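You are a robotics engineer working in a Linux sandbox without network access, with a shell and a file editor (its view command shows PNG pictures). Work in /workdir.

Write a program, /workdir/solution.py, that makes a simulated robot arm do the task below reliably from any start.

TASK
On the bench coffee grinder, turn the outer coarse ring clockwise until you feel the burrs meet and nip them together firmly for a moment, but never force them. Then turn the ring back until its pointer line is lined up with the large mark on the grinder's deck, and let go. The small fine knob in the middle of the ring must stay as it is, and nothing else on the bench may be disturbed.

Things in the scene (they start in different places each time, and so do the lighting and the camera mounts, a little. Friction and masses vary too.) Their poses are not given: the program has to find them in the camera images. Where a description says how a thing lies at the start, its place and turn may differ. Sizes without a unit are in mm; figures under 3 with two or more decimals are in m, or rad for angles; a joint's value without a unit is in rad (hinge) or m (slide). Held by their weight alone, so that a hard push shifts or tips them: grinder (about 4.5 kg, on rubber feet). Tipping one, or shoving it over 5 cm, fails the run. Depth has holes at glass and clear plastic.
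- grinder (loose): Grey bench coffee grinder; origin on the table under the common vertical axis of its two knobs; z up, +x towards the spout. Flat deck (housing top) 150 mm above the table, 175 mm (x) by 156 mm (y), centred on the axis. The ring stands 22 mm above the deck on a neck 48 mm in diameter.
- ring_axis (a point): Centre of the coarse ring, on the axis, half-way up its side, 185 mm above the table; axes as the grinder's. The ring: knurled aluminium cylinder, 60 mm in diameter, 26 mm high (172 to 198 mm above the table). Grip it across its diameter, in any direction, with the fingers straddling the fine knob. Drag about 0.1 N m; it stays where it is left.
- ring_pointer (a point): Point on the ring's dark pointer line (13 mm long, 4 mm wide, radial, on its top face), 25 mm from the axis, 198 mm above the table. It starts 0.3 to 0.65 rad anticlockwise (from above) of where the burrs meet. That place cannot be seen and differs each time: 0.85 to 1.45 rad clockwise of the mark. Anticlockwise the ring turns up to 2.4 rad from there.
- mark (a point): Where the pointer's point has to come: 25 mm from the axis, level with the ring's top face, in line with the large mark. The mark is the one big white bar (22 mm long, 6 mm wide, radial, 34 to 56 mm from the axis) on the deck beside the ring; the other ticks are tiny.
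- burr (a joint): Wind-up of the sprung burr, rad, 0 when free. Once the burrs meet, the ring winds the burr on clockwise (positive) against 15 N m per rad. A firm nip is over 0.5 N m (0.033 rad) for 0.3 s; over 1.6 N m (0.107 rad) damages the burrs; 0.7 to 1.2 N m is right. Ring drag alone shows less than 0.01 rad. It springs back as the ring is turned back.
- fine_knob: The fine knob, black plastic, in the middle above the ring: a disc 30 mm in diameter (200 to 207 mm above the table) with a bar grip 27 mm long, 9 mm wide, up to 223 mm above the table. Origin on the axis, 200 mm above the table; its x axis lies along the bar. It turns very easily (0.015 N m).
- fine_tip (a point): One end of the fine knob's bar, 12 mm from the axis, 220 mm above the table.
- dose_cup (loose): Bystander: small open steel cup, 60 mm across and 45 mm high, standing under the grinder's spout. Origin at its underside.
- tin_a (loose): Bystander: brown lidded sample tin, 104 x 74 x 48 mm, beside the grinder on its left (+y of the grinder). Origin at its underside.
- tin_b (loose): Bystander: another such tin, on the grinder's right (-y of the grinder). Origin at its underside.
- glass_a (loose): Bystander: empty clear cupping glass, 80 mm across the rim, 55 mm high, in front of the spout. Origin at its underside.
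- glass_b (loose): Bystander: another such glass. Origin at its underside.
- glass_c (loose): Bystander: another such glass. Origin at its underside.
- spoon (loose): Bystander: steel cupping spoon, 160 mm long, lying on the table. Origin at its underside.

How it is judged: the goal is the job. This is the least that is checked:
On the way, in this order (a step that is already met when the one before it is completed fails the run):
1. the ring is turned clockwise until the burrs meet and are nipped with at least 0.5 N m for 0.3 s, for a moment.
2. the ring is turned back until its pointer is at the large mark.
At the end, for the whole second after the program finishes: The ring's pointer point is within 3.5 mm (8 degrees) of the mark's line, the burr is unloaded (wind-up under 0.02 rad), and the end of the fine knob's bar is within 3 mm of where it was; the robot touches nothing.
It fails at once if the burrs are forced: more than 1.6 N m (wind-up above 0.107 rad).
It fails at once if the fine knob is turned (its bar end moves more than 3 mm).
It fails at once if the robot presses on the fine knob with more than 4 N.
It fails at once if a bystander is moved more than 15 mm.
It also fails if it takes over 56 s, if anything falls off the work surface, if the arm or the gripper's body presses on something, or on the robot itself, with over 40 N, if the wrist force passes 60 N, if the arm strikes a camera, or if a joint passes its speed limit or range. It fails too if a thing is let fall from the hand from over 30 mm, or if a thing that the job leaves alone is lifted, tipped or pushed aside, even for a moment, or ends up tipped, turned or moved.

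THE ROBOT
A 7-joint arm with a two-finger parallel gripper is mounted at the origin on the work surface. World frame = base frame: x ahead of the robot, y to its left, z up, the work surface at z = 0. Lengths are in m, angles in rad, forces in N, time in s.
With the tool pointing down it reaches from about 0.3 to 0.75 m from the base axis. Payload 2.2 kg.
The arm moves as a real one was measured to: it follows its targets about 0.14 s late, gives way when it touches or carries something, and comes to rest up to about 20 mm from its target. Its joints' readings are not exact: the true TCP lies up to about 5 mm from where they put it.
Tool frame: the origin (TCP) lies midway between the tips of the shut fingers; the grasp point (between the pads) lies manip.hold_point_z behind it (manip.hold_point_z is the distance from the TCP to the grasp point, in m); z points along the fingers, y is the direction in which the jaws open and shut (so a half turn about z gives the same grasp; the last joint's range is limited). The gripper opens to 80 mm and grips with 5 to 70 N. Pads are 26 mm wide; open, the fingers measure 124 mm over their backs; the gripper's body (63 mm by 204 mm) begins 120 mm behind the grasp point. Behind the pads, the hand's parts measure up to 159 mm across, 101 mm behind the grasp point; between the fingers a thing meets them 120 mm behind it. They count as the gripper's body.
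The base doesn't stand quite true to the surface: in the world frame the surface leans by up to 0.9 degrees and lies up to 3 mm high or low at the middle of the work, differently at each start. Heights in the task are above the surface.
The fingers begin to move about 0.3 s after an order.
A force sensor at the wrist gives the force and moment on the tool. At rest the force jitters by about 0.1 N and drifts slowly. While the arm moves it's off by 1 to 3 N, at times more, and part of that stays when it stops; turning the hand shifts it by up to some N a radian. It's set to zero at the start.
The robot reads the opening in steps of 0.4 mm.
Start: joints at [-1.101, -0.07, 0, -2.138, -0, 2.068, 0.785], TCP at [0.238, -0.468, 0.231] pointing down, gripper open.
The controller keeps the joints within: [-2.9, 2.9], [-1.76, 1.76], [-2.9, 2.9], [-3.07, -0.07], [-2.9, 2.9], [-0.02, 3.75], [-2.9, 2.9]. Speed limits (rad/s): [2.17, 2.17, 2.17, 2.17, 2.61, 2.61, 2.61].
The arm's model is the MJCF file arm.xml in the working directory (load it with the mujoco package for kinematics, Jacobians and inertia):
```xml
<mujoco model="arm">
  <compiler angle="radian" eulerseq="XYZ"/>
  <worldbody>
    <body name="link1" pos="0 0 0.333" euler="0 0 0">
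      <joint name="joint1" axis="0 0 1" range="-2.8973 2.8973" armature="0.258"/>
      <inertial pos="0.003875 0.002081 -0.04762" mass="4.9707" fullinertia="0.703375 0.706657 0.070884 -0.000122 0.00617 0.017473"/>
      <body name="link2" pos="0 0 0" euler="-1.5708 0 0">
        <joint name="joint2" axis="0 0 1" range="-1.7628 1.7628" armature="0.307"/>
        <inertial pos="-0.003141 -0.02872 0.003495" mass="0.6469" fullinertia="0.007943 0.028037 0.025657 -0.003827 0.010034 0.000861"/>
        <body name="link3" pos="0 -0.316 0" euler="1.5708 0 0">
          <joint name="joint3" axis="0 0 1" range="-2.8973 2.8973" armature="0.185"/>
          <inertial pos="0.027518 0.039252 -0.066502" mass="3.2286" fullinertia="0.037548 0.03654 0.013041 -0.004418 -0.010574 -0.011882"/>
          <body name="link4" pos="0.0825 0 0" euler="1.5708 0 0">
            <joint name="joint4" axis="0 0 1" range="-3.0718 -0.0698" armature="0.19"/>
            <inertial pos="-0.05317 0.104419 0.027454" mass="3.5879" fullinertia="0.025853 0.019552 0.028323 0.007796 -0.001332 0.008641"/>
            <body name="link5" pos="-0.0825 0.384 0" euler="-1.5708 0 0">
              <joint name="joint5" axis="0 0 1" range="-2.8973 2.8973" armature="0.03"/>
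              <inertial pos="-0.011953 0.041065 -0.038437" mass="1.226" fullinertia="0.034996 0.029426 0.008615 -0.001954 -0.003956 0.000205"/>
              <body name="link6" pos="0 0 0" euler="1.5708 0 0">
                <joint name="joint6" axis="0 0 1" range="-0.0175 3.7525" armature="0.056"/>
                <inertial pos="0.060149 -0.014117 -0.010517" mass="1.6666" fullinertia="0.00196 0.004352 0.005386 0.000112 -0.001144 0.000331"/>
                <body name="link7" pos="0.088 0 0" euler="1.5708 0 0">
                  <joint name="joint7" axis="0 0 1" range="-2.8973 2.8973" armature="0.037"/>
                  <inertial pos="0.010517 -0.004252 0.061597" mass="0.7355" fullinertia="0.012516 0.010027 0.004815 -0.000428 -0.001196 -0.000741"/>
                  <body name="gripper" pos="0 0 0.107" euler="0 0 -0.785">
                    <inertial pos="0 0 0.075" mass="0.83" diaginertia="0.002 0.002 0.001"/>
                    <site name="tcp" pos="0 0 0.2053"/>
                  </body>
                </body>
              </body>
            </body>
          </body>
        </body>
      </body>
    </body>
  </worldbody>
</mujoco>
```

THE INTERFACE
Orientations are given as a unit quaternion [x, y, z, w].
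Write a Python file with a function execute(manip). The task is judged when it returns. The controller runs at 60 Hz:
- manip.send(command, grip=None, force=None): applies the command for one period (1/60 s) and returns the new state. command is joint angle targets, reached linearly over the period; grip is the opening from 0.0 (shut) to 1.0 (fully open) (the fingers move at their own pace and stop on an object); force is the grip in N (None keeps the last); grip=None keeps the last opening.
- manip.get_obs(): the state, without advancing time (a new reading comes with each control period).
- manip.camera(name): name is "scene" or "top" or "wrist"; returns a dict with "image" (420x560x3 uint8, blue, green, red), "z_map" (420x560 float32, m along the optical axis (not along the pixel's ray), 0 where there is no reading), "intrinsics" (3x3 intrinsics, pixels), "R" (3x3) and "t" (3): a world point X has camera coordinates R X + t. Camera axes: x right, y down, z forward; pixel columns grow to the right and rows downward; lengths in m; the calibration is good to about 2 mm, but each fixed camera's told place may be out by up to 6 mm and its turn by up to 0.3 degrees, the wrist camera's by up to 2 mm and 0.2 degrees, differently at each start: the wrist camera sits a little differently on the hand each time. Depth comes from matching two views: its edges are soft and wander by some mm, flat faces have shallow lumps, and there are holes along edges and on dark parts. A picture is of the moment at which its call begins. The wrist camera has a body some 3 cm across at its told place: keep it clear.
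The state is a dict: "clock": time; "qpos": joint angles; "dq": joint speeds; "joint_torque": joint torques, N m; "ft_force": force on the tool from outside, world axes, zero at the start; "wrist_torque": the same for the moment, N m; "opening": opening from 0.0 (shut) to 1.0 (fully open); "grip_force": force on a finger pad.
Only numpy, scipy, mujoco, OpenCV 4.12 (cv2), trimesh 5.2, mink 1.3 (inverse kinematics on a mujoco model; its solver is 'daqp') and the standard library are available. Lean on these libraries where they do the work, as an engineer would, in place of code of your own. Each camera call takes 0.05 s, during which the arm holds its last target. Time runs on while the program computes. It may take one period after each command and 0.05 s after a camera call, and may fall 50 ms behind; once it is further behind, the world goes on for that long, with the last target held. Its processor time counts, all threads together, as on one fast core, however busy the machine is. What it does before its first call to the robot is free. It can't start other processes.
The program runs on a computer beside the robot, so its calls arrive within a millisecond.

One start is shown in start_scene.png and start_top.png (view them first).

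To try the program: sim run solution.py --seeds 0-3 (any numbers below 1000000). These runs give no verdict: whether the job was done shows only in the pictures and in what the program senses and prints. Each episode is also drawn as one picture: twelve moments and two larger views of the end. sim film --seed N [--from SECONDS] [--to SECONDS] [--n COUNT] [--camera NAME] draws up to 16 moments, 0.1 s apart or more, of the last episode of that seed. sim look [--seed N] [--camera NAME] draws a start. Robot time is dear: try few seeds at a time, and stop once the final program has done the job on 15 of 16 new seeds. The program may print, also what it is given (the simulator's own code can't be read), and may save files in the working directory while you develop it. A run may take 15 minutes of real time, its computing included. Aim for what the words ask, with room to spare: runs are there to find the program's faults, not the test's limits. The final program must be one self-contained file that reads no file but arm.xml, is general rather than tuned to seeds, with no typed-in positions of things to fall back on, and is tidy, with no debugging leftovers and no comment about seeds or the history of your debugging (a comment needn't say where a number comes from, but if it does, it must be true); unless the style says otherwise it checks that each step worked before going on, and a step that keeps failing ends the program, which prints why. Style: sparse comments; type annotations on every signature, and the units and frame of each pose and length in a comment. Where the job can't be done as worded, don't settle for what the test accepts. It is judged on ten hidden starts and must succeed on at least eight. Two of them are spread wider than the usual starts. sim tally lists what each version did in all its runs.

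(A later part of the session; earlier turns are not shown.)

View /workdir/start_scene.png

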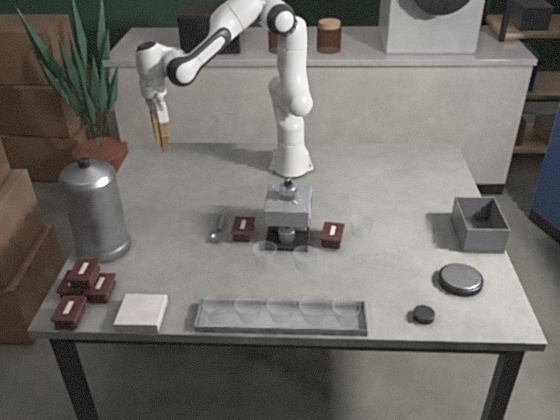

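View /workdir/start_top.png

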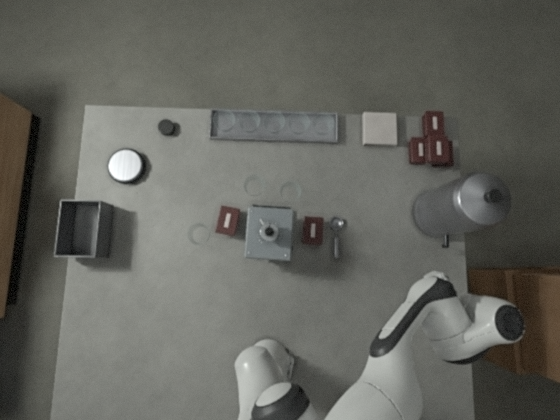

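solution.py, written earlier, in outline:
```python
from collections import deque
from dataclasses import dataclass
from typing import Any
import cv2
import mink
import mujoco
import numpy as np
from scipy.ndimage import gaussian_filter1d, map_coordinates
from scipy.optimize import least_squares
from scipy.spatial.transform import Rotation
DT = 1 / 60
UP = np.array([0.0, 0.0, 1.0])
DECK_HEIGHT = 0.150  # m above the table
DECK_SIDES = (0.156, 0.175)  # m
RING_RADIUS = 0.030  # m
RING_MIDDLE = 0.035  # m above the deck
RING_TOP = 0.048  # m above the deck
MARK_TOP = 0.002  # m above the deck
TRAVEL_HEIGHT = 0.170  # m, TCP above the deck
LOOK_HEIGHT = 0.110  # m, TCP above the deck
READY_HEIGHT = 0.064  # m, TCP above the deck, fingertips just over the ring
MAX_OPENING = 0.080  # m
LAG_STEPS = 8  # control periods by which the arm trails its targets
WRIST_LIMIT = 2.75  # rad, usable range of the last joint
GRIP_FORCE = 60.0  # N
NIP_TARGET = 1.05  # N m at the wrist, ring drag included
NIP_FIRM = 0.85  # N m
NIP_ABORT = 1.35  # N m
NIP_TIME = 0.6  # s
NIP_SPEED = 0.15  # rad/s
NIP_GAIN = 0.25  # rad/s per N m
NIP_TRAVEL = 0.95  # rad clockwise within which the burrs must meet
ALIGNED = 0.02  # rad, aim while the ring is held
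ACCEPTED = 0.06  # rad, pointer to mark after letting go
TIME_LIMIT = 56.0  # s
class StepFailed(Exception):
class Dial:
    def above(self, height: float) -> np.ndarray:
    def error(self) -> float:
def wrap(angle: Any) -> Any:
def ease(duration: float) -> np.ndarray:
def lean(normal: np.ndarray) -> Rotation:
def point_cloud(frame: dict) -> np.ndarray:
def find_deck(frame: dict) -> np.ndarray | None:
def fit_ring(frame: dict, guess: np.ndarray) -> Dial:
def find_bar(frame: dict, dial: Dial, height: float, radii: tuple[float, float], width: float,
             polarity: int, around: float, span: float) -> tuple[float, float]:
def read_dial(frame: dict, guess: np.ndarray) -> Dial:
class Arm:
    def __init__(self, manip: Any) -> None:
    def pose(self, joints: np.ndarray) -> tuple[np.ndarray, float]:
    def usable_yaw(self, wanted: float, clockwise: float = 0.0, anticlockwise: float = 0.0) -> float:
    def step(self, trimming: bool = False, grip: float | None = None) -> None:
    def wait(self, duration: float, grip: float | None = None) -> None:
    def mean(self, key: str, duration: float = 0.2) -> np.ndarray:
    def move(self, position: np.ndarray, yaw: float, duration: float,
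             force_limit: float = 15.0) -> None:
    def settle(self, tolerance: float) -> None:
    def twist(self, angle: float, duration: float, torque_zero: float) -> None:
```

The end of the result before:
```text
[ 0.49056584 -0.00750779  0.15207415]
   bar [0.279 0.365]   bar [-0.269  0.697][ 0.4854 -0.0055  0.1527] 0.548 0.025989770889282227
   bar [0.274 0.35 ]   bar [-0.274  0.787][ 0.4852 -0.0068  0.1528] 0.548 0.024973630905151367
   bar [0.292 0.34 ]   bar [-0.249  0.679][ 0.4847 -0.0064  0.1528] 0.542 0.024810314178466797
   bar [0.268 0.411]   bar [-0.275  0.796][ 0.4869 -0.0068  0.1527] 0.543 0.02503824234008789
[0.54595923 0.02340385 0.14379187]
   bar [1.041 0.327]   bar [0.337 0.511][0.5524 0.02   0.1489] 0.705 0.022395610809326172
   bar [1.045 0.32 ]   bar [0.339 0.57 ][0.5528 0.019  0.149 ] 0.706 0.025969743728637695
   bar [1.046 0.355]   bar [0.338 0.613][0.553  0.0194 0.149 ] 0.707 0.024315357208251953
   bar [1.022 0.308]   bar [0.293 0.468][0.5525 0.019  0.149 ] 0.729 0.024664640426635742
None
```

```bash
cd /workdir; cat solution.py dev/wrap.py > dev/spy.py; sim run dev/spy.py --seeds 0-1
cat > dev/t1.py <<'E'
import sys,pickle,glob;sys.path.insert(0,'.')
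from solution import *
np.set_printoptions(precision=2,suppress=True,linewidth=220)
m=mujoco.MjModel.from_xml_path('arm.xml');x=mujoco.MjData(m)
def fk(q):
    x.qpos[:]=q;mujoco.mj_kinematics(m,x);return x.site('tcp').xpos.copy()
log,fr=pickle.load(open(f'dev/log_{sys.argv[1]}.pkl','rb'))
for o in log[::int(sys.argv[2])]:
    print('%5.2f'%o['clock'],o['who'][:22].ljust(22),'z%.3f'%fk(o['qpos'])[2],(fk(o['qpos'])-fk(o['goal']))*1e3,np.round((o['qpos']-o['goal'])*1e3).astype(int),'q7 %.3f'%o['qpos'][6],o['ft_force'],o['wrist_torque'],'%.2f %.1f %.0f'%(o['joint_torque'][6],o['opening']*80,o['grip_force']))
E
```

```text
seed 0: ran (23.42 s)
  peaks (forces smoothed over 0.04 s; joint_speed as a share of its limit): {'wrist_N': 1.81, 'joint_speed': 0.4}
  printed:
    pointer starts 0.55 rad clockwise of the mark
    burrs nipped at 1.03 N m after 0.60 rad
    done: pointer 0.4 degrees clockwise of the mark
    tag 1a634557
seed 1: ran (25.52 s)
  peaks (forces smoothed over 0.04 s; joint_speed as a share of its limit): {'wrist_N': 3.49, 'joint_speed': 0.43}
  printed:
    pointer starts 0.71 rad clockwise of the mark
    burrs nipped at 1.02 N m after 0.71 rad
    done: pointer -0.2 degrees clockwise of the mark
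    tag bc4e60fb
seed 0 drawn, picture: /workdir/pics/film_5_0.png
seed 1 drawn, picture: /workdir/pics/film_5_1.png
2 run
```

```bash
cd /workdir; python dev/t1.py bc4e60fb 10
```

View /workdir/pics/film_5_1.png

```text
 0.07 move<do_job<execute    z0.230 [-0.    0.   -0.01] [0 0 0 0 0 0 0] q7 0.785 [ 0.02 -0.02 -0.03] [-0.01 -0.    0.  ] 0.05 80.1 0
 0.23 move<do_job<execute    z0.230 [-0.   -0.   -5.07] [ 0  4  0 -8  0 13  0] q7 0.785 [ 0.05 -0.08  0.01] [0.   0.   0.01] -0.02 80.1 0
 0.40 move<do_job<execute    z0.232 [  0.2   -0.41 -23.01] [  0  20   0 -38   0  57   0] q7 0.785 [ 0.08  0.15 -0.85] [ 0.01  0.01 -0.  ] -0.16 80.1 0
 0.57 move<do_job<execute    z0.250 [  0.92  -1.83 -33.14] [  0  30   0 -51   0  76   0] q7 0.785 [ 0.66  0.49 -0.45] [-0.02 -0.02  0.01] -0.07 80.1 0
 0.73 move<do_job<execute    z0.285 [  1.03  -2.04 -21.36] [  0  16   0 -37   0  52   0] q7 0.785 [-0.1   0.25 -1.02] [-0.01 -0.01 -0.02] -0.01 80.1 0
 0.90 move<do_job<execute    z0.314 [ 0.13 -0.26  0.34] [ 0 -6  0 -8  0  9  0] q7 0.785 [-0.03  0.42  1.28] [ 0.02  0.   -0.  ] -0.07 80.1 0
 1.07 move<do_job<execute    z0.323 [-0.72  0.37  8.79] [ -1 -13   0   6   0  -9   0] q7 0.785 [ 0.1  -0.3   0.15] [-0.03 -0.04 -0.01] -0.07 80.1 0
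 1.23 move<do_job<execute    z0.321 [-4.6  -3.52  7.6 ] [-11  -2   0  16   0 -14   2] q7 0.785 [-0.39 -0.05  0.37] [-0.02  0.04 -0.01] -0.17 80.1 0
 1.40 move<do_job<execute    z0.316 [-10.14 -12.91   2.59] [-31  25   1  35   0 -17   8] q7 0.785 [-0.35 -0.24  0.05] [-0.06  0.08 -0.  ] -0.41 80.1 0
 1.57 move<do_job<execute    z0.310 [-12.78 -26.66  -3.41] [-52  68   3  68   0 -19  11] q7 0.782 [-0.62 -0.56 -0.63] [-0.15  0.04 -0.01] -0.38 80.1 0
 1.73 move<do_job<execute    z0.309 [-14.1  -38.99  -4.67] [-74  94   4  90   0 -19  10] q7 0.777 [-0.35 -0.79 -0.78] [-0.18  0.01 -0.01] -0.29 80.1 0
 1.90 move<do_job<execute    z0.312 [-17.33 -44.    -1.43] [-96  80   6  79   0 -15   5] q7 0.775 [ 0.27 -0.3   1.  ] [-0.12  0.02 -0.01] -0.28 80.1 0
 2.07 move<do_job<execute    z0.315 [-23.39 -43.24   1.45] [-113   36    8   39    0   -9   -8] q7 0.775 [-0.05  0.29  0.25] [-0.04  0.04 -0.01] -0.05 80.1 0
 2.23 move<do_job<execute    z0.314 [-30.8  -41.42   0.59] [-122  -18    8  -15    0   -1  -26] q7 0.775 [ 1.87  0.94 -0.59] [0.04 0.06 0.  ] 0.33 80.1 0
 2.40 move<do_job<execute    z0.313 [-35.71 -40.92  -1.24] [-121  -62    8  -62    0    8  -28] q7 0.787 [ 0.81 -0.5   1.05] [0.   0.08 0.01] 0.48 80.1 0
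 2.57 move<do_job<execute    z0.313 [-39.44 -36.49  -0.94] [-101 -108    5 -111    0   22  -15] q7 0.804 [ 0.2   1.2  -1.03] [0.05 0.14 0.01] 0.33 80.1 0
 2.73 move<do_job<execute    z0.315 [-36.75 -29.53   1.58] [ -69 -122   -1 -125    0   26   -1] q7 0.812 [-0.17  0.54  1.07] [0.06 0.14 0.01] 0.39 80.1 0
 2.90 move<do_job<execute    z0.315 [-24.46 -21.94   0.79] [ -41  -92   -5 -102    0   32   10] q7 0.812 [-0.03  1.41  0.43] [0.05 0.1  0.03] 0.15 80.1 0
 3.07 move<do_job<execute    z0.309 [ -9.94 -12.37  -4.81] [-18 -39  -5 -58   0  30  20] q7 0.812 [ 0.43  0.98 -0.41] [0.03 0.02 0.03] -0.31 80.1 0
 3.23 move<do_job<execute    z0.306 [ 0.7  -1.79 -8.25] [  2   7  -5 -12   0  15  19] q7 0.806 [ 1.33  1.55 -1.06] [ 0.06 -0.    0.02] -0.40 80.1 0
 3.40 move<do_job<execute    z0.308 [ 6.08  4.91 -5.92] [13 28 -5 20  0  0  8] q7 0.793 [ 0.89  0.99 -0.08] [0.03 0.01 0.02] -0.37 80.1 0
 3.57 move<survey<do_job     z0.312 [ 7.06  5.72 -0.95] [ 15  29  -5  33   0 -11  -1] q7 0.784 [ 0.15  0.78 -0.23] [-0.03  0.07  0.03] -0.40 80.1 0
 3.73 move<survey<do_job     z0.313 [7.39 5.7  7.42] [ 15  27  -5  52   0 -31  -2] q7 0.783 [ 0.33  0.87 -0.27] [-0.02  0.08  0.02] -0.36 80.1 0
 3.90 move<survey<do_job     z0.309 [ 6.    4.54 19.37] [ 13  21  -5  77   0 -65  -2] q7 0.783 [-0.06  0.74  0.72] [-0.04  0.07  0.01] -0.29 80.1 0
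 4.07 move<survey<do_job     z0.293 [ 5.22  3.62 21.58] [  9  12  -3  71   0 -65  -2] q7 0.783 [0.61 1.31 0.57] [-0.04  0.07  0.01] -0.21 80.1 0
 4.23 move<survey<do_job     z0.271 [ 2.83  2.27 12.81] [  5   5  -1  40   0 -39  -2] q7 0.783 [ 0.58  0.44 -0.72] [-0.03  0.08  0.01] -0.17 80.1 0
 4.40 move<survey<do_job     z0.257 [0.57 0.77 2.74] [ 2  1  0  9  0 -9 -2] q7 0.783 [ 0.19  0.8  -0.1 ] [-0.05  0.1   0.01] -0.16 80.1 0
 4.57 settle<survey<do_job   z0.253 [-0.97 -0.04 -0.34] [ 0 -4  0 -6  0  3 -2] q7 0.783 [ 0.42  0.71 -0.18] [-0.03  0.1   0.02] 0.03 80.1 0
 4.73 settle<survey<do_job   z0.255 [-1.29 -0.22  1.46] [ 0 -9  0 -8  0  4 -2] q7 0.783 [0.35 0.75 0.21] [-0.05  0.1   0.01] 0.08 80.1 0
 5.00 move<grip_ring<do_job  z0.256 [-1.27 -0.21  2.38] [  0 -10   0  -8   0   3   1] q7 0.783 [0.28 0.67 0.15] [-0.05  0.11  0.02] 0.21 80.1 0
 5.17 move<grip_ring<do_job  z0.256 [-2.11  0.26  5.5 ] [  1 -16   0  -6  -1  -3  26] q7 0.783 [0.36 0.73 0.29] [-0.04  0.06  0.03] -0.29 80.1 0
 5.33 move<grip_ring<do_job  z0.252 [-6.15  1.32  9.83] [  4 -27   1  -7  -3 -17  63] q7 0.764 [-0.1   0.74  0.32] [-0.02  0.1  -0.01] -0.57 80.1 0
 5.50 move<grip_ring<do_job  z0.244 [-8.26  0.95 11.77] [  4 -33   1  -9  -6 -24  78] q7 0.702 [-0.02  0.51  0.43] [-0.04  0.1   0.01] -0.25 80.1 0
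 5.67 move<grip_ring<do_job  z0.231 [-6.04 -0.87  9.1 ] [  2 -26   1  -7  -9 -18  72] q7 0.621 [ 0.36  0.48 -0.11] [-0.06  0.07  0.01] -0.34 80.1 0
 5.83 move<grip_ring<do_job  z0.219 [-2.72 -2.28  3.22] [ -1 -11   1  -5  -9  -6  48] q7 0.546 [ 0.44  0.8  -0.22] [-0.07  0.05  0.03] -0.33 80.1 0
 6.00 move<grip_ring<do_job  z0.212 [ 0.01 -2.34 -1.05] [-3 -1  1 -4 -6  5 17] q7 0.496 [-0.15  0.4  -0.17] [-0.07  0.04  0.02] -0.30 80.1 0
 6.17 settle<grip_ring<do_jo z0.212 [ 1.56 -1.88 -0.75] [-3  0  1 -3 -3  9 -2] q7 0.476 [ 0.23  0.72 -0.13] [-0.08  0.07  0.02] -0.40 80.1 0
 6.33 settle<grip_ring<do_jo z0.213 [ 2.69 -1.3   0.46] [-3  0  1  0 -1  9 -7] q7 0.471 [-0.06  0.99 -0.02] [-0.08  0.08  0.01] -0.34 80.1 0
 6.50 settle<grip_ring<do_jo z0.213 [2.66 0.04 0.48] [-3  1  3  0  0  9 -7] q7 0.470 [ 0.31  0.65 -0.06] [-0.08  0.08  0.01] -0.31 80.1 0
 6.67 settle<grip_ring<do_jo z0.213 [2.19 1.82 0.37] [-3  1  6  0  1  7 -7] q7 0.470 [0.18 0.78 0.29] [-0.07  0.07  0.01] -0.11 80.1 0
 6.83 settle<grip_ring<do_jo z0.213 [1.14 2.69 0.09] [-2  1  6  0  2  4 -7] q7 0.470 [ 0.26  1.03 -0.18] [-0.06  0.08  0.02] 0.16 80.1 0
 7.00 settle<grip_ring<do_jo z0.213 [ 0.52  2.66 -0.07] [-2  0  6  0  2  2 -7] q7 0.470 [0.39 0.94 0.03] [-0.08  0.08  0.01] 0.31 80.1 0
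 7.17 settle<grip_ring<do_jo z0.213 [ 0.24  1.9  -0.15] [-2  0  5  0  2  1 -7] q7 0.471 [ 0.22  0.88 -0.05] [-0.1   0.07  0.02] 0.38 80.1 0
 7.33 settle<grip_ring<do_jo z0.213 [ 0.09  1.6  -0.19] [-2  0  4  0  2  1 -5] q7 0.472 [0.18 0.89 0.06] [-0.09  0.06  0.03] 0.44 80.1 0
 7.55 move<grip_ring<do_job  z0.213 [ 0.03  0.87 -0.11] [-2  0  3  0  2  0 -4] q7 0.474 [0.12 0.72 0.01] [-0.09  0.06  0.02] 0.46 80.1 0
 7.72 move<grip_ring<do_job  z0.213 [0.03 1.34 1.48] [ 0 -1  2  3  2 -4 -3] q7 0.475 [0.3  0.9  0.17] [-0.08  0.05  0.01] 0.40 80.1 0
 7.88 move<grip_ring<do_job  z0.213 [0.03 1.55 5.65] [  1  -5   1   9   2 -15  -2] q7 0.476 [0.26 0.91 0.23] [-0.09  0.06  0.  ] 0.41 80.1 0
 8.05 move<grip_ring<do_job  z0.209 [-1.18  0.8   9.19] [  1  -6   0  18   2 -32  -1] q7 0.476 [-0.16  1.3   0.08] [-0.09  0.07  0.02] 0.42 80.1 0
 8.22 move<grip_ring<do_job  z0.200 [-1.35 -0.2   9.5 ] [  1  -5  -2  21   2 -37   0] q7 0.477 [ 0.33  1.25 -0.27] [-0.09  0.04  0.02] 0.31 80.1 0
 8.38 move<grip_ring<do_job  z0.189 [-0.52 -0.72  7.33] [  1  -3  -3  17   1 -29   0] q7 0.477 [0.11 0.81 0.56] [-0.09  0.04  0.01] 0.45 80.1 0
 8.55 move<grip_ring<do_job  z0.178 [-0.21 -0.81  4.67] [  1  -2  -3  12   1 -19   0] q7 0.477 [ 0.1   1.12 -0.01] [-0.08  0.04  0.  ] 0.24 80.1 0
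 8.72 move<grip_ring<do_job  z0.171 [-0.24 -0.58  2.5 ] [  2  -1  -3   6   1 -11   0] q7 0.477 [ 0.15  0.74 -0.28] [-0.11  0.05  0.03] 0.19 80.1 0
 8.88 move<grip_ring<do_job  z0.166 [-0.38  0.88  0.78] [ 4  0 -3  2  1 -4  1] q7 0.477 [ 0.1   0.6  -0.02] [-0.1   0.06  0.01] 0.19 80.1 0
 9.05 move<grip_ring<do_job  z0.165 [-0.49  2.63 -0.23] [ 5  0 -1 -1  1  0  1] q7 0.477 [ 0.35  0.95 -0.13] [-0.08  0.07  0.02] 0.17 80.1 0
 9.22 settle<grip_ring<do_jo z0.165 [-0.22  2.72 -0.23] [ 5  0 -1 -1  1  1  1] q7 0.477 [0.35 0.83 0.18] [-0.08  0.05  0.02] 0.36 80.1 0
 9.38 settle<grip_ring<do_jo z0.165 [ 0.14  2.4  -0.14] [ 5  0 -1 -1  1  2  1] q7 0.477 [-0.01  0.89  0.03] [-0.07  0.07  0.02] 0.33 80.1 0
 9.55 settle<grip_ring<do_jo z0.165 [ 0.41  0.99 -0.08] [ 2  0 -1 -1  1  3  1] q7 0.477 [0.37 0.99 0.11] [-0.09  0.05  0.02] 0.20 80.1 0
 9.72 mean<grip_ring<do_job  z0.165 [ 0.45  0.55 -0.07] [ 2  0 -1 -1  1  3  1] q7 0.477 [0.35 0.97 0.13] [-0.08  0.06  0.03] 0.23 80.1 0
 9.88 wait<grip_ring<do_job  z0.165 [ 0.45  0.55 -0.07] [ 2  0 -1 -1  1  3  1] q7 0.477 [0.29 0.94 0.18] [-0.08  0.06  0.01] 0.21 80.1 0
10.05 wait<grip_ring<do_job  z0.165 [ 0.45  0.55 -0.08] [ 2  0 -1 -1  1  3  1] q7 0.477 [0.22 1.03 0.18] [-0.09  0.07  0.02] 0.25 80.1 0
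10.22 wait<grip_ring<do_job  z0.165 [ 0.45  0.55 -0.07] [ 2  0 -1 -1  1  3  1] q7 0.477 [ 0.34  0.98 -0.01] [-0.09  0.07  0.03] 0.24 75.1 0
10.38 wait<grip_ring<do_job  z0.165 [ 0.54  0.24 -0.05] [ 1  0 -1 -1  0  3  1] q7 0.477 [ 1.9  -2.82 -0.56] [-1.31 -0.37  0.04] 0.34 59.4 3
10.55 wait<grip_ring<do_job  z0.165 [ 0.83 -0.68 -0.01] [ 0  0 -1 -1 -2  4  1] q7 0.477 [ 0.77  1.37 -0.49] [ 0.09 -0.02  0.02] 0.24 56.5 60
10.72 nip_burrs<do_job<execu z0.165 [ 0.82 -0.67 -0.02] [ 0  0 -1 -1 -2  4 -1] q7 0.477 [ 0.6   1.31 -0.49] [ 0.1  -0.03  0.01] 0.24 56.5 60
10.88 nip_burrs<do_job<execu z0.165 [ 0.83 -0.68 -0.01] [  0   0  -1  -1  -2   4 -19] q7 0.480 [ 0.8   1.22 -0.48] [ 0.12 -0.    0.07] 0.45 56.5 60
11.05 nip_burrs<do_job<execu z0.165 [ 0.82 -0.67 -0.01] [  0   0  -1  -1  -2   4 -28] q7 0.496 [ 0.57  1.22 -0.43] [ 0.07 -0.02  0.12] 0.42 56.5 60
11.22 nip_burrs<do_job<execu z0.165 [ 0.82 -0.67 -0.02] [  0   0  -1  -1  -2   4 -30] q7 0.518 [ 0.78  1.01 -0.43] [ 0.01 -0.04  0.12] 0.44 56.5 60
11.38 nip_burrs<do_job<execu z0.165 [ 0.83 -0.67 -0.01] [  0   0  -1  -1  -2   4 -30] q7 0.543 [ 0.94  0.69 -0.47] [-0.05 -0.06  0.11] 0.44 56.5 60
11.55 nip_burrs<do_job<execu z0.165 [ 0.83 -0.67 -0.02] [  0   0  -1  -1  -2   4 -31] q7 0.568 [ 0.89  0.41 -0.45] [-0.12 -0.08  0.12] 0.51 56.5 60
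11.72 nip_burrs<do_job<execu z0.165 [ 0.82 -0.68 -0.02] [  0   0  -1  -1  -2   4 -31] q7 0.593 [ 0.83 -0.   -0.68] [-0.17 -0.07  0.14] 0.60 56.5 60
11.88 nip_burrs<do_job<execu z0.165 [ 0.82 -0.69 -0.02] [  0   0  -1  -1  -2   4 -31] q7 0.618 [ 0.74  0.38 -0.57] [-0.19 -0.1   0.11] 0.51 56.5 60
12.05 nip_burrs<do_job<execu z0.165 [ 0.83 -0.71 -0.01] [  0   0  -1  -1  -2   4 -31] q7 0.643 [ 1.09  0.16 -0.72] [-0.17 -0.12  0.12] 0.49 56.5 60
12.22 nip_burrs<do_job<execu z0.165 [ 0.83 -0.73 -0.01] [  0   0  -1  -1  -2   4 -31] q7 0.668 [ 1.14  0.35 -0.55] [-0.19 -0.13  0.12] 0.41 56.5 60
12.38 nip_burrs<do_job<execu z0.165 [ 0.83 -0.75 -0.02] [  0   0  -1  -1  -2   4 -31] q7 0.693 [ 1.    0.15 -0.86] [-0.2  -0.14  0.12] 0.52 56.5 60
12.55 nip_burrs<do_job<execu z0.165 [ 0.82 -0.76 -0.02] [  0   0  -1  -1  -2   4 -31] q7 0.718 [ 1.08  0.3  -0.38] [-0.22 -0.14  0.13] 0.47 56.5 60
12.72 nip_burrs<do_job<execu z0.165 [ 0.83 -0.78 -0.02] [  0   0  -1  -1  -2   4 -31] q7 0.743 [ 0.74  0.08 -0.39] [-0.23 -0.15  0.11] 0.45 56.5 60
12.88 nip_burrs<do_job<execu z0.165 [ 0.83 -0.8  -0.02] [  0   0  -1  -1  -2   4 -31] q7 0.768 [ 1.12  0.17 -0.66] [-0.24 -0.14  0.13] 0.42 56.5 60
13.05 nip_burrs<do_job<execu z0.165 [ 0.83 -0.81 -0.02] [  0   0  -1  -1  -2   4 -31] q7 0.793 [ 0.84  0.18 -0.54] [-0.25 -0.14  0.13] 0.45 56.5 60
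13.22 nip_burrs<do_job<execu z0.165 [ 0.83 -0.84 -0.01] [  0   0  -1  -1  -2   4 -31] q7 0.818 [ 1.22 -0.03 -0.47] [-0.25 -0.16  0.12] 0.53 56.5 60
13.38 nip_burrs<do_job<execu z0.165 [ 0.83 -0.85 -0.02] [  0   0  -1  -1  -2   4 -31] q7 0.843 [ 0.95  0.31 -0.74] [-0.26 -0.13  0.11] 0.49 56.5 60
13.55 nip_burrs<do_job<execu z0.165 [ 0.83 -0.86 -0.01] [  0   0  -1  -1  -2   4 -31] q7 0.868 [ 0.99  0.21 -0.56] [-0.27 -0.12  0.12] 0.51 56.5 60
13.72 nip_burrs<do_job<execu z0.165 [ 0.83 -0.89 -0.01] [  0   0  -1  -1  -2   4 -31] q7 0.893 [ 0.72  0.01 -0.89] [-0.28 -0.11  0.11] 0.45 56.5 60
13.88 nip_burrs<do_job<execu z0.165 [ 0.83 -0.9  -0.02] [  0   0  -1  -1  -2   4 -31] q7 0.918 [ 1.01 -0.09 -0.74] [-0.29 -0.1   0.12] 0.49 56.5 60
14.05 nip_burrs<do_job<execu z0.165 [ 0.83 -0.92 -0.02] [  0   0  -1  -1  -2   4 -31] q7 0.943 [ 0.91 -0.11 -0.48] [-0.31 -0.11  0.12] 0.47 56.5 60
14.22 nip_burrs<do_job<execu z0.165 [ 0.83 -0.94 -0.01] [  0   0  -1  -1  -2   4 -31] q7 0.968 [ 0.85 -0.09 -0.57] [-0.31 -0.08  0.12] 0.44 56.5 60
14.38 nip_burrs<do_job<execu z0.165 [ 0.83 -0.95 -0.02] [  0   0  -1  -1  -2   4 -31] q7 0.993 [ 0.54 -0.13 -0.48] [-0.32 -0.06  0.12] 0.46 56.5 60
14.55 nip_burrs<do_job<execu z0.165 [ 0.83 -0.97 -0.02] [  0   0  -1  -1  -2   4 -31] q7 1.018 [ 0.56  0.08 -0.67] [-0.33 -0.04  0.12] 0.49 56.5 60
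14.72 nip_burrs<do_job<execu z0.165 [ 0.84 -0.98 -0.01] [  0   0  -1  -1  -2   4 -31] q7 1.043 [ 0.59 -0.12 -0.43] [-0.36 -0.02  0.12] 0.46 56.5 60
14.88 nip_burrs<do_job<execu z0.165 [ 0.84 -0.99 -0.01] [  0   0  -1  -1  -2   4 -31] q7 1.068 [ 0.65 -0.09 -0.24] [-0.35  0.    0.12] 0.47 56.5 60
15.05 nip_burrs<do_job<execu z0.165 [ 0.84 -1.02 -0.01] [  0   0  -1  -1  -2   4 -31] q7 1.093 [ 0.43 -0.07 -0.44] [-0.36  0.03  0.12] 0.40 56.5 60
15.22 nip_burrs<do_job<execu z0.165 [ 0.84 -1.03 -0.01] [  0   0  -1  -1  -2   4 -31] q7 1.118 [ 0.26 -0.2  -0.66] [-0.37  0.05  0.12] 0.54 56.5 60
15.38 nip_burrs<do_job<execu z0.165 [ 0.84 -1.05 -0.02] [  0   0  -1  -1  -2   4 -35] q7 1.139 [ 0.58 -0.4  -0.27] [-0.33  0.06  0.35] 0.64 56.5 60
15.55 nip_burrs<do_job<execu z0.165 [ 0.84 -1.08 -0.02] [  0   0  -1  -1  -3   4 -42] q7 1.156 [ 0.24 -0.05 -0.35] [-0.26  0.08  0.57] 0.96 56.5 60
15.72 nip_burrs<do_job<execu z0.165 [ 0.84 -1.09 -0.02] [  0   0  -1  -1  -3   4 -45] q7 1.170 [ 0.23  0.13 -0.48] [-0.2   0.09  0.75] 1.18 56.5 60
15.88 nip_burrs<do_job<execu z0.165 [ 0.84 -1.1  -0.01] [  0   0  -1  -1  -3   4 -47] q7 1.179 [-0.01  0.16 -0.36] [-0.16  0.1   0.89] 1.37 56.5 60
16.05 nip_burrs<do_job<execu z0.165 [ 0.84 -1.11 -0.02] [  0   0  -1  -1  -3   4 -47] q7 1.185 [-0.01  0.2  -0.34] [-0.14  0.1   0.96] 1.29 56.5 60
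16.22 nip_burrs<do_job<execu z0.165 [ 0.84 -1.12 -0.02] [  0   0  -1  -1  -3   4 -48] q7 1.188 [-0.03  0.08 -0.27] [-0.13  0.1   1.02] 1.39 56.5 60
16.38 nip_burrs<do_job<execu z0.165 [ 0.84 -1.12 -0.02] [  0   0  -1  -1  -3   4 -48] q7 1.191 [ 0.05  0.2  -0.24] [-0.13  0.12  1.03] 1.44 56.5 60
16.55 twist<align_pointer<do z0.165 [ 0.84 -1.12 -0.02] [  0   0  -1  -1  -3   4 -47] q7 1.192 [-0.13  0.33 -0.31] [-0.1   0.11  1.05] 1.38 56.5 60
16.72 twist<align_pointer<do z0.165 [ 0.84 -1.14 -0.02] [  0   0  -1  -1  -3   4 -39] q7 1.192 [-0.    0.46 -0.26] [-0.06  0.09  1.05] 1.32 56.5 60
16.88 twist<align_pointer<do z0.165 [ 0.84 -1.15 -0.02] [  0   0   0  -1  -4   4 -12] q7 1.192 [ 0.01  0.35 -0.35] [0.07 0.08 1.02] 0.74 56.5 60
17.05 twist<align_pointer<do z0.165 [ 0.84 -1.13 -0.02] [ 0  0  0 -1 -5  4 26] q7 1.178 [ 0.13  0.18 -0.37] [0.1  0.02 0.8 ] 0.36 56.5 60
17.22 twist<align_pointer<do z0.165 [ 0.84 -1.13 -0.02] [ 0  0  0 -1 -5  4 66] q7 1.137 [ 0.33  0.64 -0.78] [ 0.15 -0.01  0.24] -0.05 56.5 60
17.38 twist<align_pointer<do z0.165 [ 0.84 -1.13 -0.01] [  0   0   0  -1  -5   4 110] q7 1.073 [ 0.4   0.87 -1.23] [ 0.34 -0.08 -0.11] -0.52 56.5 60
17.55 twist<align_pointer<do z0.165 [ 0.83 -1.09 -0.02] [  0   0   0  -1  -5   4 136] q7 0.969 [ 0.96  1.79 -1.25] [ 0.48 -0.14 -0.12] -0.45 56.5 60
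17.72 twist<align_pointer<do z0.165 [ 0.83 -1.01 -0.02] [  0   0   0  -1  -5   4 153] q7 0.836 [ 1.34  2.21 -0.91] [ 0.55 -0.13 -0.12] -0.47 56.5 60
17.88 twist<align_pointer<do z0.165 [ 0.83 -0.9  -0.02] [  0   0   0  -1  -5   4 163] q7 0.687 [ 1.52  2.03 -0.37] [ 0.63 -0.08 -0.12] -0.51 56.5 60
18.05 twist<align_pointer<do z0.165 [ 0.83 -0.8  -0.02] [  0   0   1  -1  -5   4 166] q7 0.529 [ 1.04  2.31 -0.49] [ 0.67  0.04 -0.11] -0.41 56.5 60
18.22 twist<align_pointer<do z0.165 [ 0.82 -0.69 -0.02] [  0   0   1  -1  -5   4 162] q7 0.370 [0.54 2.05 0.25] [ 0.68  0.22 -0.1 ] -0.37 56.5 60
18.38 twist<align_pointer<do z0.165 [ 0.82 -0.61 -0.02] [  0   0   1  -1  -5   4 151] q7 0.218 [-0.21  2.19  0.49] [ 0.67  0.49 -0.13] -0.36 56.5 60
18.55 twist<align_pointer<do z0.165 [ 0.82 -0.53 -0.02] [  0   0   1  -1  -5   4 135] q7 0.081 [-1.32  2.27  1.18] [ 0.65  0.74 -0.11] -0.49 56.5 60
18.72 twist<align_pointer<do z0.165 [ 0.81 -0.47 -0.02] [  0   0   1  -1  -5   4 114] q7 -0.034 [-1.8   1.81  1.34] [ 0.58  0.99 -0.11] -0.43 56.5 60
18.88 twist<align_pointer<do z0.165 [ 0.79 -0.43 -0.04] [ 0  0  1 -1 -5  4 91] q7 -0.124 [-2.3   2.08  2.18] [ 0.54  1.14 -0.1 ] -0.43 56.5 60
19.05 twist<align_pointer<do z0.165 [ 0.76 -0.4  -0.04] [ 0  0  1 -1 -5  4 68] q7 -0.185 [-2.45  2.33  1.89] [ 0.48  1.16 -0.09] -0.41 56.5 60
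19.22 twist<align_pointer<do z0.165 [ 0.74 -0.38 -0.04] [ 0  0  1 -1 -5  4 49] q7 -0.221 [-2.42  2.09  2.33] [ 0.45  1.18 -0.09] -0.45 56.5 60
19.38 twist<align_pointer<do z0.165 [ 0.73 -0.37 -0.05] [ 0  0  1 -1 -5  4 36] q7 -0.236 [-2.33  2.12  2.3 ] [ 0.41  1.19 -0.1 ] -0.51 56.5 60
19.55 wait<twist<align_point z0.165 [ 0.73 -0.37 -0.05] [ 0  0  1 -1 -5  4 32] q7 -0.240 [-2.41  2.12  2.19] [ 0.41  1.19 -0.09] -0.46 56.5 60
19.72 wait<twist<align_point z0.165 [ 0.73 -0.37 -0.06] [ 0  0  1 -1 -5  4 32] q7 -0.241 [-2.53  2.1   2.28] [ 0.42  1.2  -0.09] -0.58 56.5 60
19.98 twist<align_pointer<do z0.165 [ 0.73 -0.37 -0.05] [ 0  0  1 -1 -5  4 25] q7 -0.241 [-2.47  2.1   2.32] [ 0.42  1.19 -0.1 ] -0.38 56.5 60
20.15 twist<align_pointer<do z0.165 [ 0.73 -0.37 -0.05] [ 0  0  1 -1 -5  4 -1] q7 -0.241 [-2.54  1.97  2.21] [ 0.43  1.19 -0.09] 0.18 56.5 60
20.32 twist<align_pointer<do z0.165 [ 0.72 -0.37 -0.05] [  0   0   1  -1  -5   4 -16] q7 -0.232 [-2.46  2.03  2.15] [0.42 1.18 0.03] 0.48 56.5 60
20.48 wait<twist<align_point z0.165 [ 0.73 -0.37 -0.05] [  0   0   1  -1  -5   4 -10] q7 -0.224 [-2.29  2.04  2.06] [0.4  1.17 0.1 ] 0.48 56.5 60
20.65 wait<twist<align_point z0.165 [ 0.73 -0.37 -0.05] [ 0  0  1 -1 -5  4 -8] q7 -0.222 [-2.28  2.    2.16] [0.43 1.16 0.11] 0.59 56.5 60
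20.92 wait<let_go<do_job     z0.165 [ 0.73 -0.37 -0.05] [ 0  0  1 -1 -5  4 -8] q7 -0.221 [-2.37  1.98  2.2 ] [0.43 1.16 0.11] 0.46 56.5 60
21.08 wait<let_go<do_job     z0.165 [ 0.72 -0.37 -0.05] [ 0  0  1 -1 -5  4 -8] q7 -0.221 [-2.35  2.01  2.26] [0.42 1.15 0.1 ] 0.47 56.5 60
21.25 wait<let_go<do_job     z0.165 [ 0.71 -0.37 -0.07] [ 0  0  1 -1 -5  4 -7] q7 -0.221 [-0.54  0.74 -0.29] [-0.2   0.14  0.03] 0.46 60.1 0
21.42 let_go<do_job<execute  z0.165 [ 0.75 -0.39 -0.06] [ 0  0  1 -1 -5  4 -4] q7 -0.218 [-0.05  1.18  0.31] [-0.12  0.05  0.02] 0.48 75.5 0
21.58 move<let_go<do_job     z0.165 [ 0.74 -0.41 -0.63] [ 0  1  1 -2 -5  5 -3] q7 -0.216 [-0.03  1.17  0.03] [-0.12  0.06  0.02] 0.38 79.8 0
21.75 move<let_go<do_job     z0.165 [ 0.69 -0.86 -5.5 ] [-1  6  1 -8 -5 17  1] q7 -0.213 [-0.07  1.14  0.06] [-0.14  0.05  0.03] 0.44 80.1 0
21.92 move<let_go<do_job     z0.167 [  2.02  -1.64 -14.71] [ -3  19   1 -17  -5  41   4] q7 -0.210 [-0.56  1.12 -0.47] [-0.12  0.06  0.03] 0.36 80.1 0
22.08 move<let_go<do_job     z0.179 [  3.46  -2.1  -19.79] [ -3  29   1 -18  -4  50   5] q7 -0.209 [ 0.37  1.05 -0.76] [-0.14  0.03  0.03] 0.35 80.1 0
22.25 move<let_go<do_job     z0.200 [  2.89  -1.81 -17.66] [ -2  23   1 -19  -4  44   4] q7 -0.209 [ 0.83  1.24 -0.17] [-0.14  0.04  0.02] 0.17 80.1 0
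22.42 move<let_go<do_job     z0.224 [  0.81  -1.53 -11.76] [ -2   9   1 -21  -4  33   4] q7 -0.209 [ 0.12  0.61 -0.09] [-0.13  0.06  0.01] 0.05 80.1 0
22.58 move<let_go<do_job     z0.244 [-1.15  0.02 -5.75] [  1  -3   1 -20  -2  21   4] q7 -0.209 [0.58 1.56 0.81] [-0.12  0.06  0.02] -0.04 80.1 0
22.75 move<let_go<do_job     z0.256 [-1.61  1.15 -1.19] [  2  -8   1 -13  -1  10   4] q7 -0.209 [0.16 0.99 0.3 ] [-0.11  0.08  0.02] -0.23 80.1 0
22.92 move<let_go<do_job     z0.260 [-1.43  1.3   1.4 ] [ 2 -7  1 -5 -1  0  4] q7 -0.209 [0.22 1.3  0.28] [-0.13  0.03  0.01] -0.37 80.1 0
23.08 move<survey<do_job     z0.260 [-2.35  1.28  1.37] [ 2 -7  1 -4 -1 -3  4] q7 -0.209 [-0.06  1.45 -0.1 ] [-0.13  0.07  0.02] -0.42 80.1 0
23.25 move<survey<do_job     z0.260 [-2.34  1.19  1.38] [ 2 -7  1 -4 -1 -4  6] q7 -0.211 [-0.1   1.31  0.15] [-0.12  0.05  0.02] -0.50 80.1 0
23.42 move<survey<do_job     z0.260 [-2.06  0.15  1.3 ] [ 0 -6  0 -3 -1 -4  7] q7 -0.215 [-0.09  1.29  0.1 ] [-0.14  0.05  0.02] -0.45 80.1 0
23.58 move<survey<do_job     z0.260 [-1.03 -0.63  1.03] [-1 -3  0  0  0 -4  6] q7 -0.223 [-0.31  1.3   0.07] [-0.13  0.04  0.  ] -0.43 80.1 0
23.75 move<survey<do_job     z0.260 [ 0.04 -0.66  0.93] [-1  0  0  3  0 -4  3] q7 -0.230 [-0.14  1.13  0.01] [-0.13  0.05  0.03] -0.39 80.1 0
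23.92 move<survey<do_job     z0.260 [ 0.99 -0.56  0.95] [-1  1  0  4  1 -2 -1] q7 -0.236 [-0.12  1.03 -0.01] [-0.13  0.05  0.01] -0.42 80.1 0
24.08 settle<survey<do_job   z0.260 [ 0.97 -0.5   0.58] [-1  2  0  4  1 -1 -3] q7 -0.238 [-0.1   1.14 -0.04] [-0.14  0.05  0.02] -0.47 80.1 0
```

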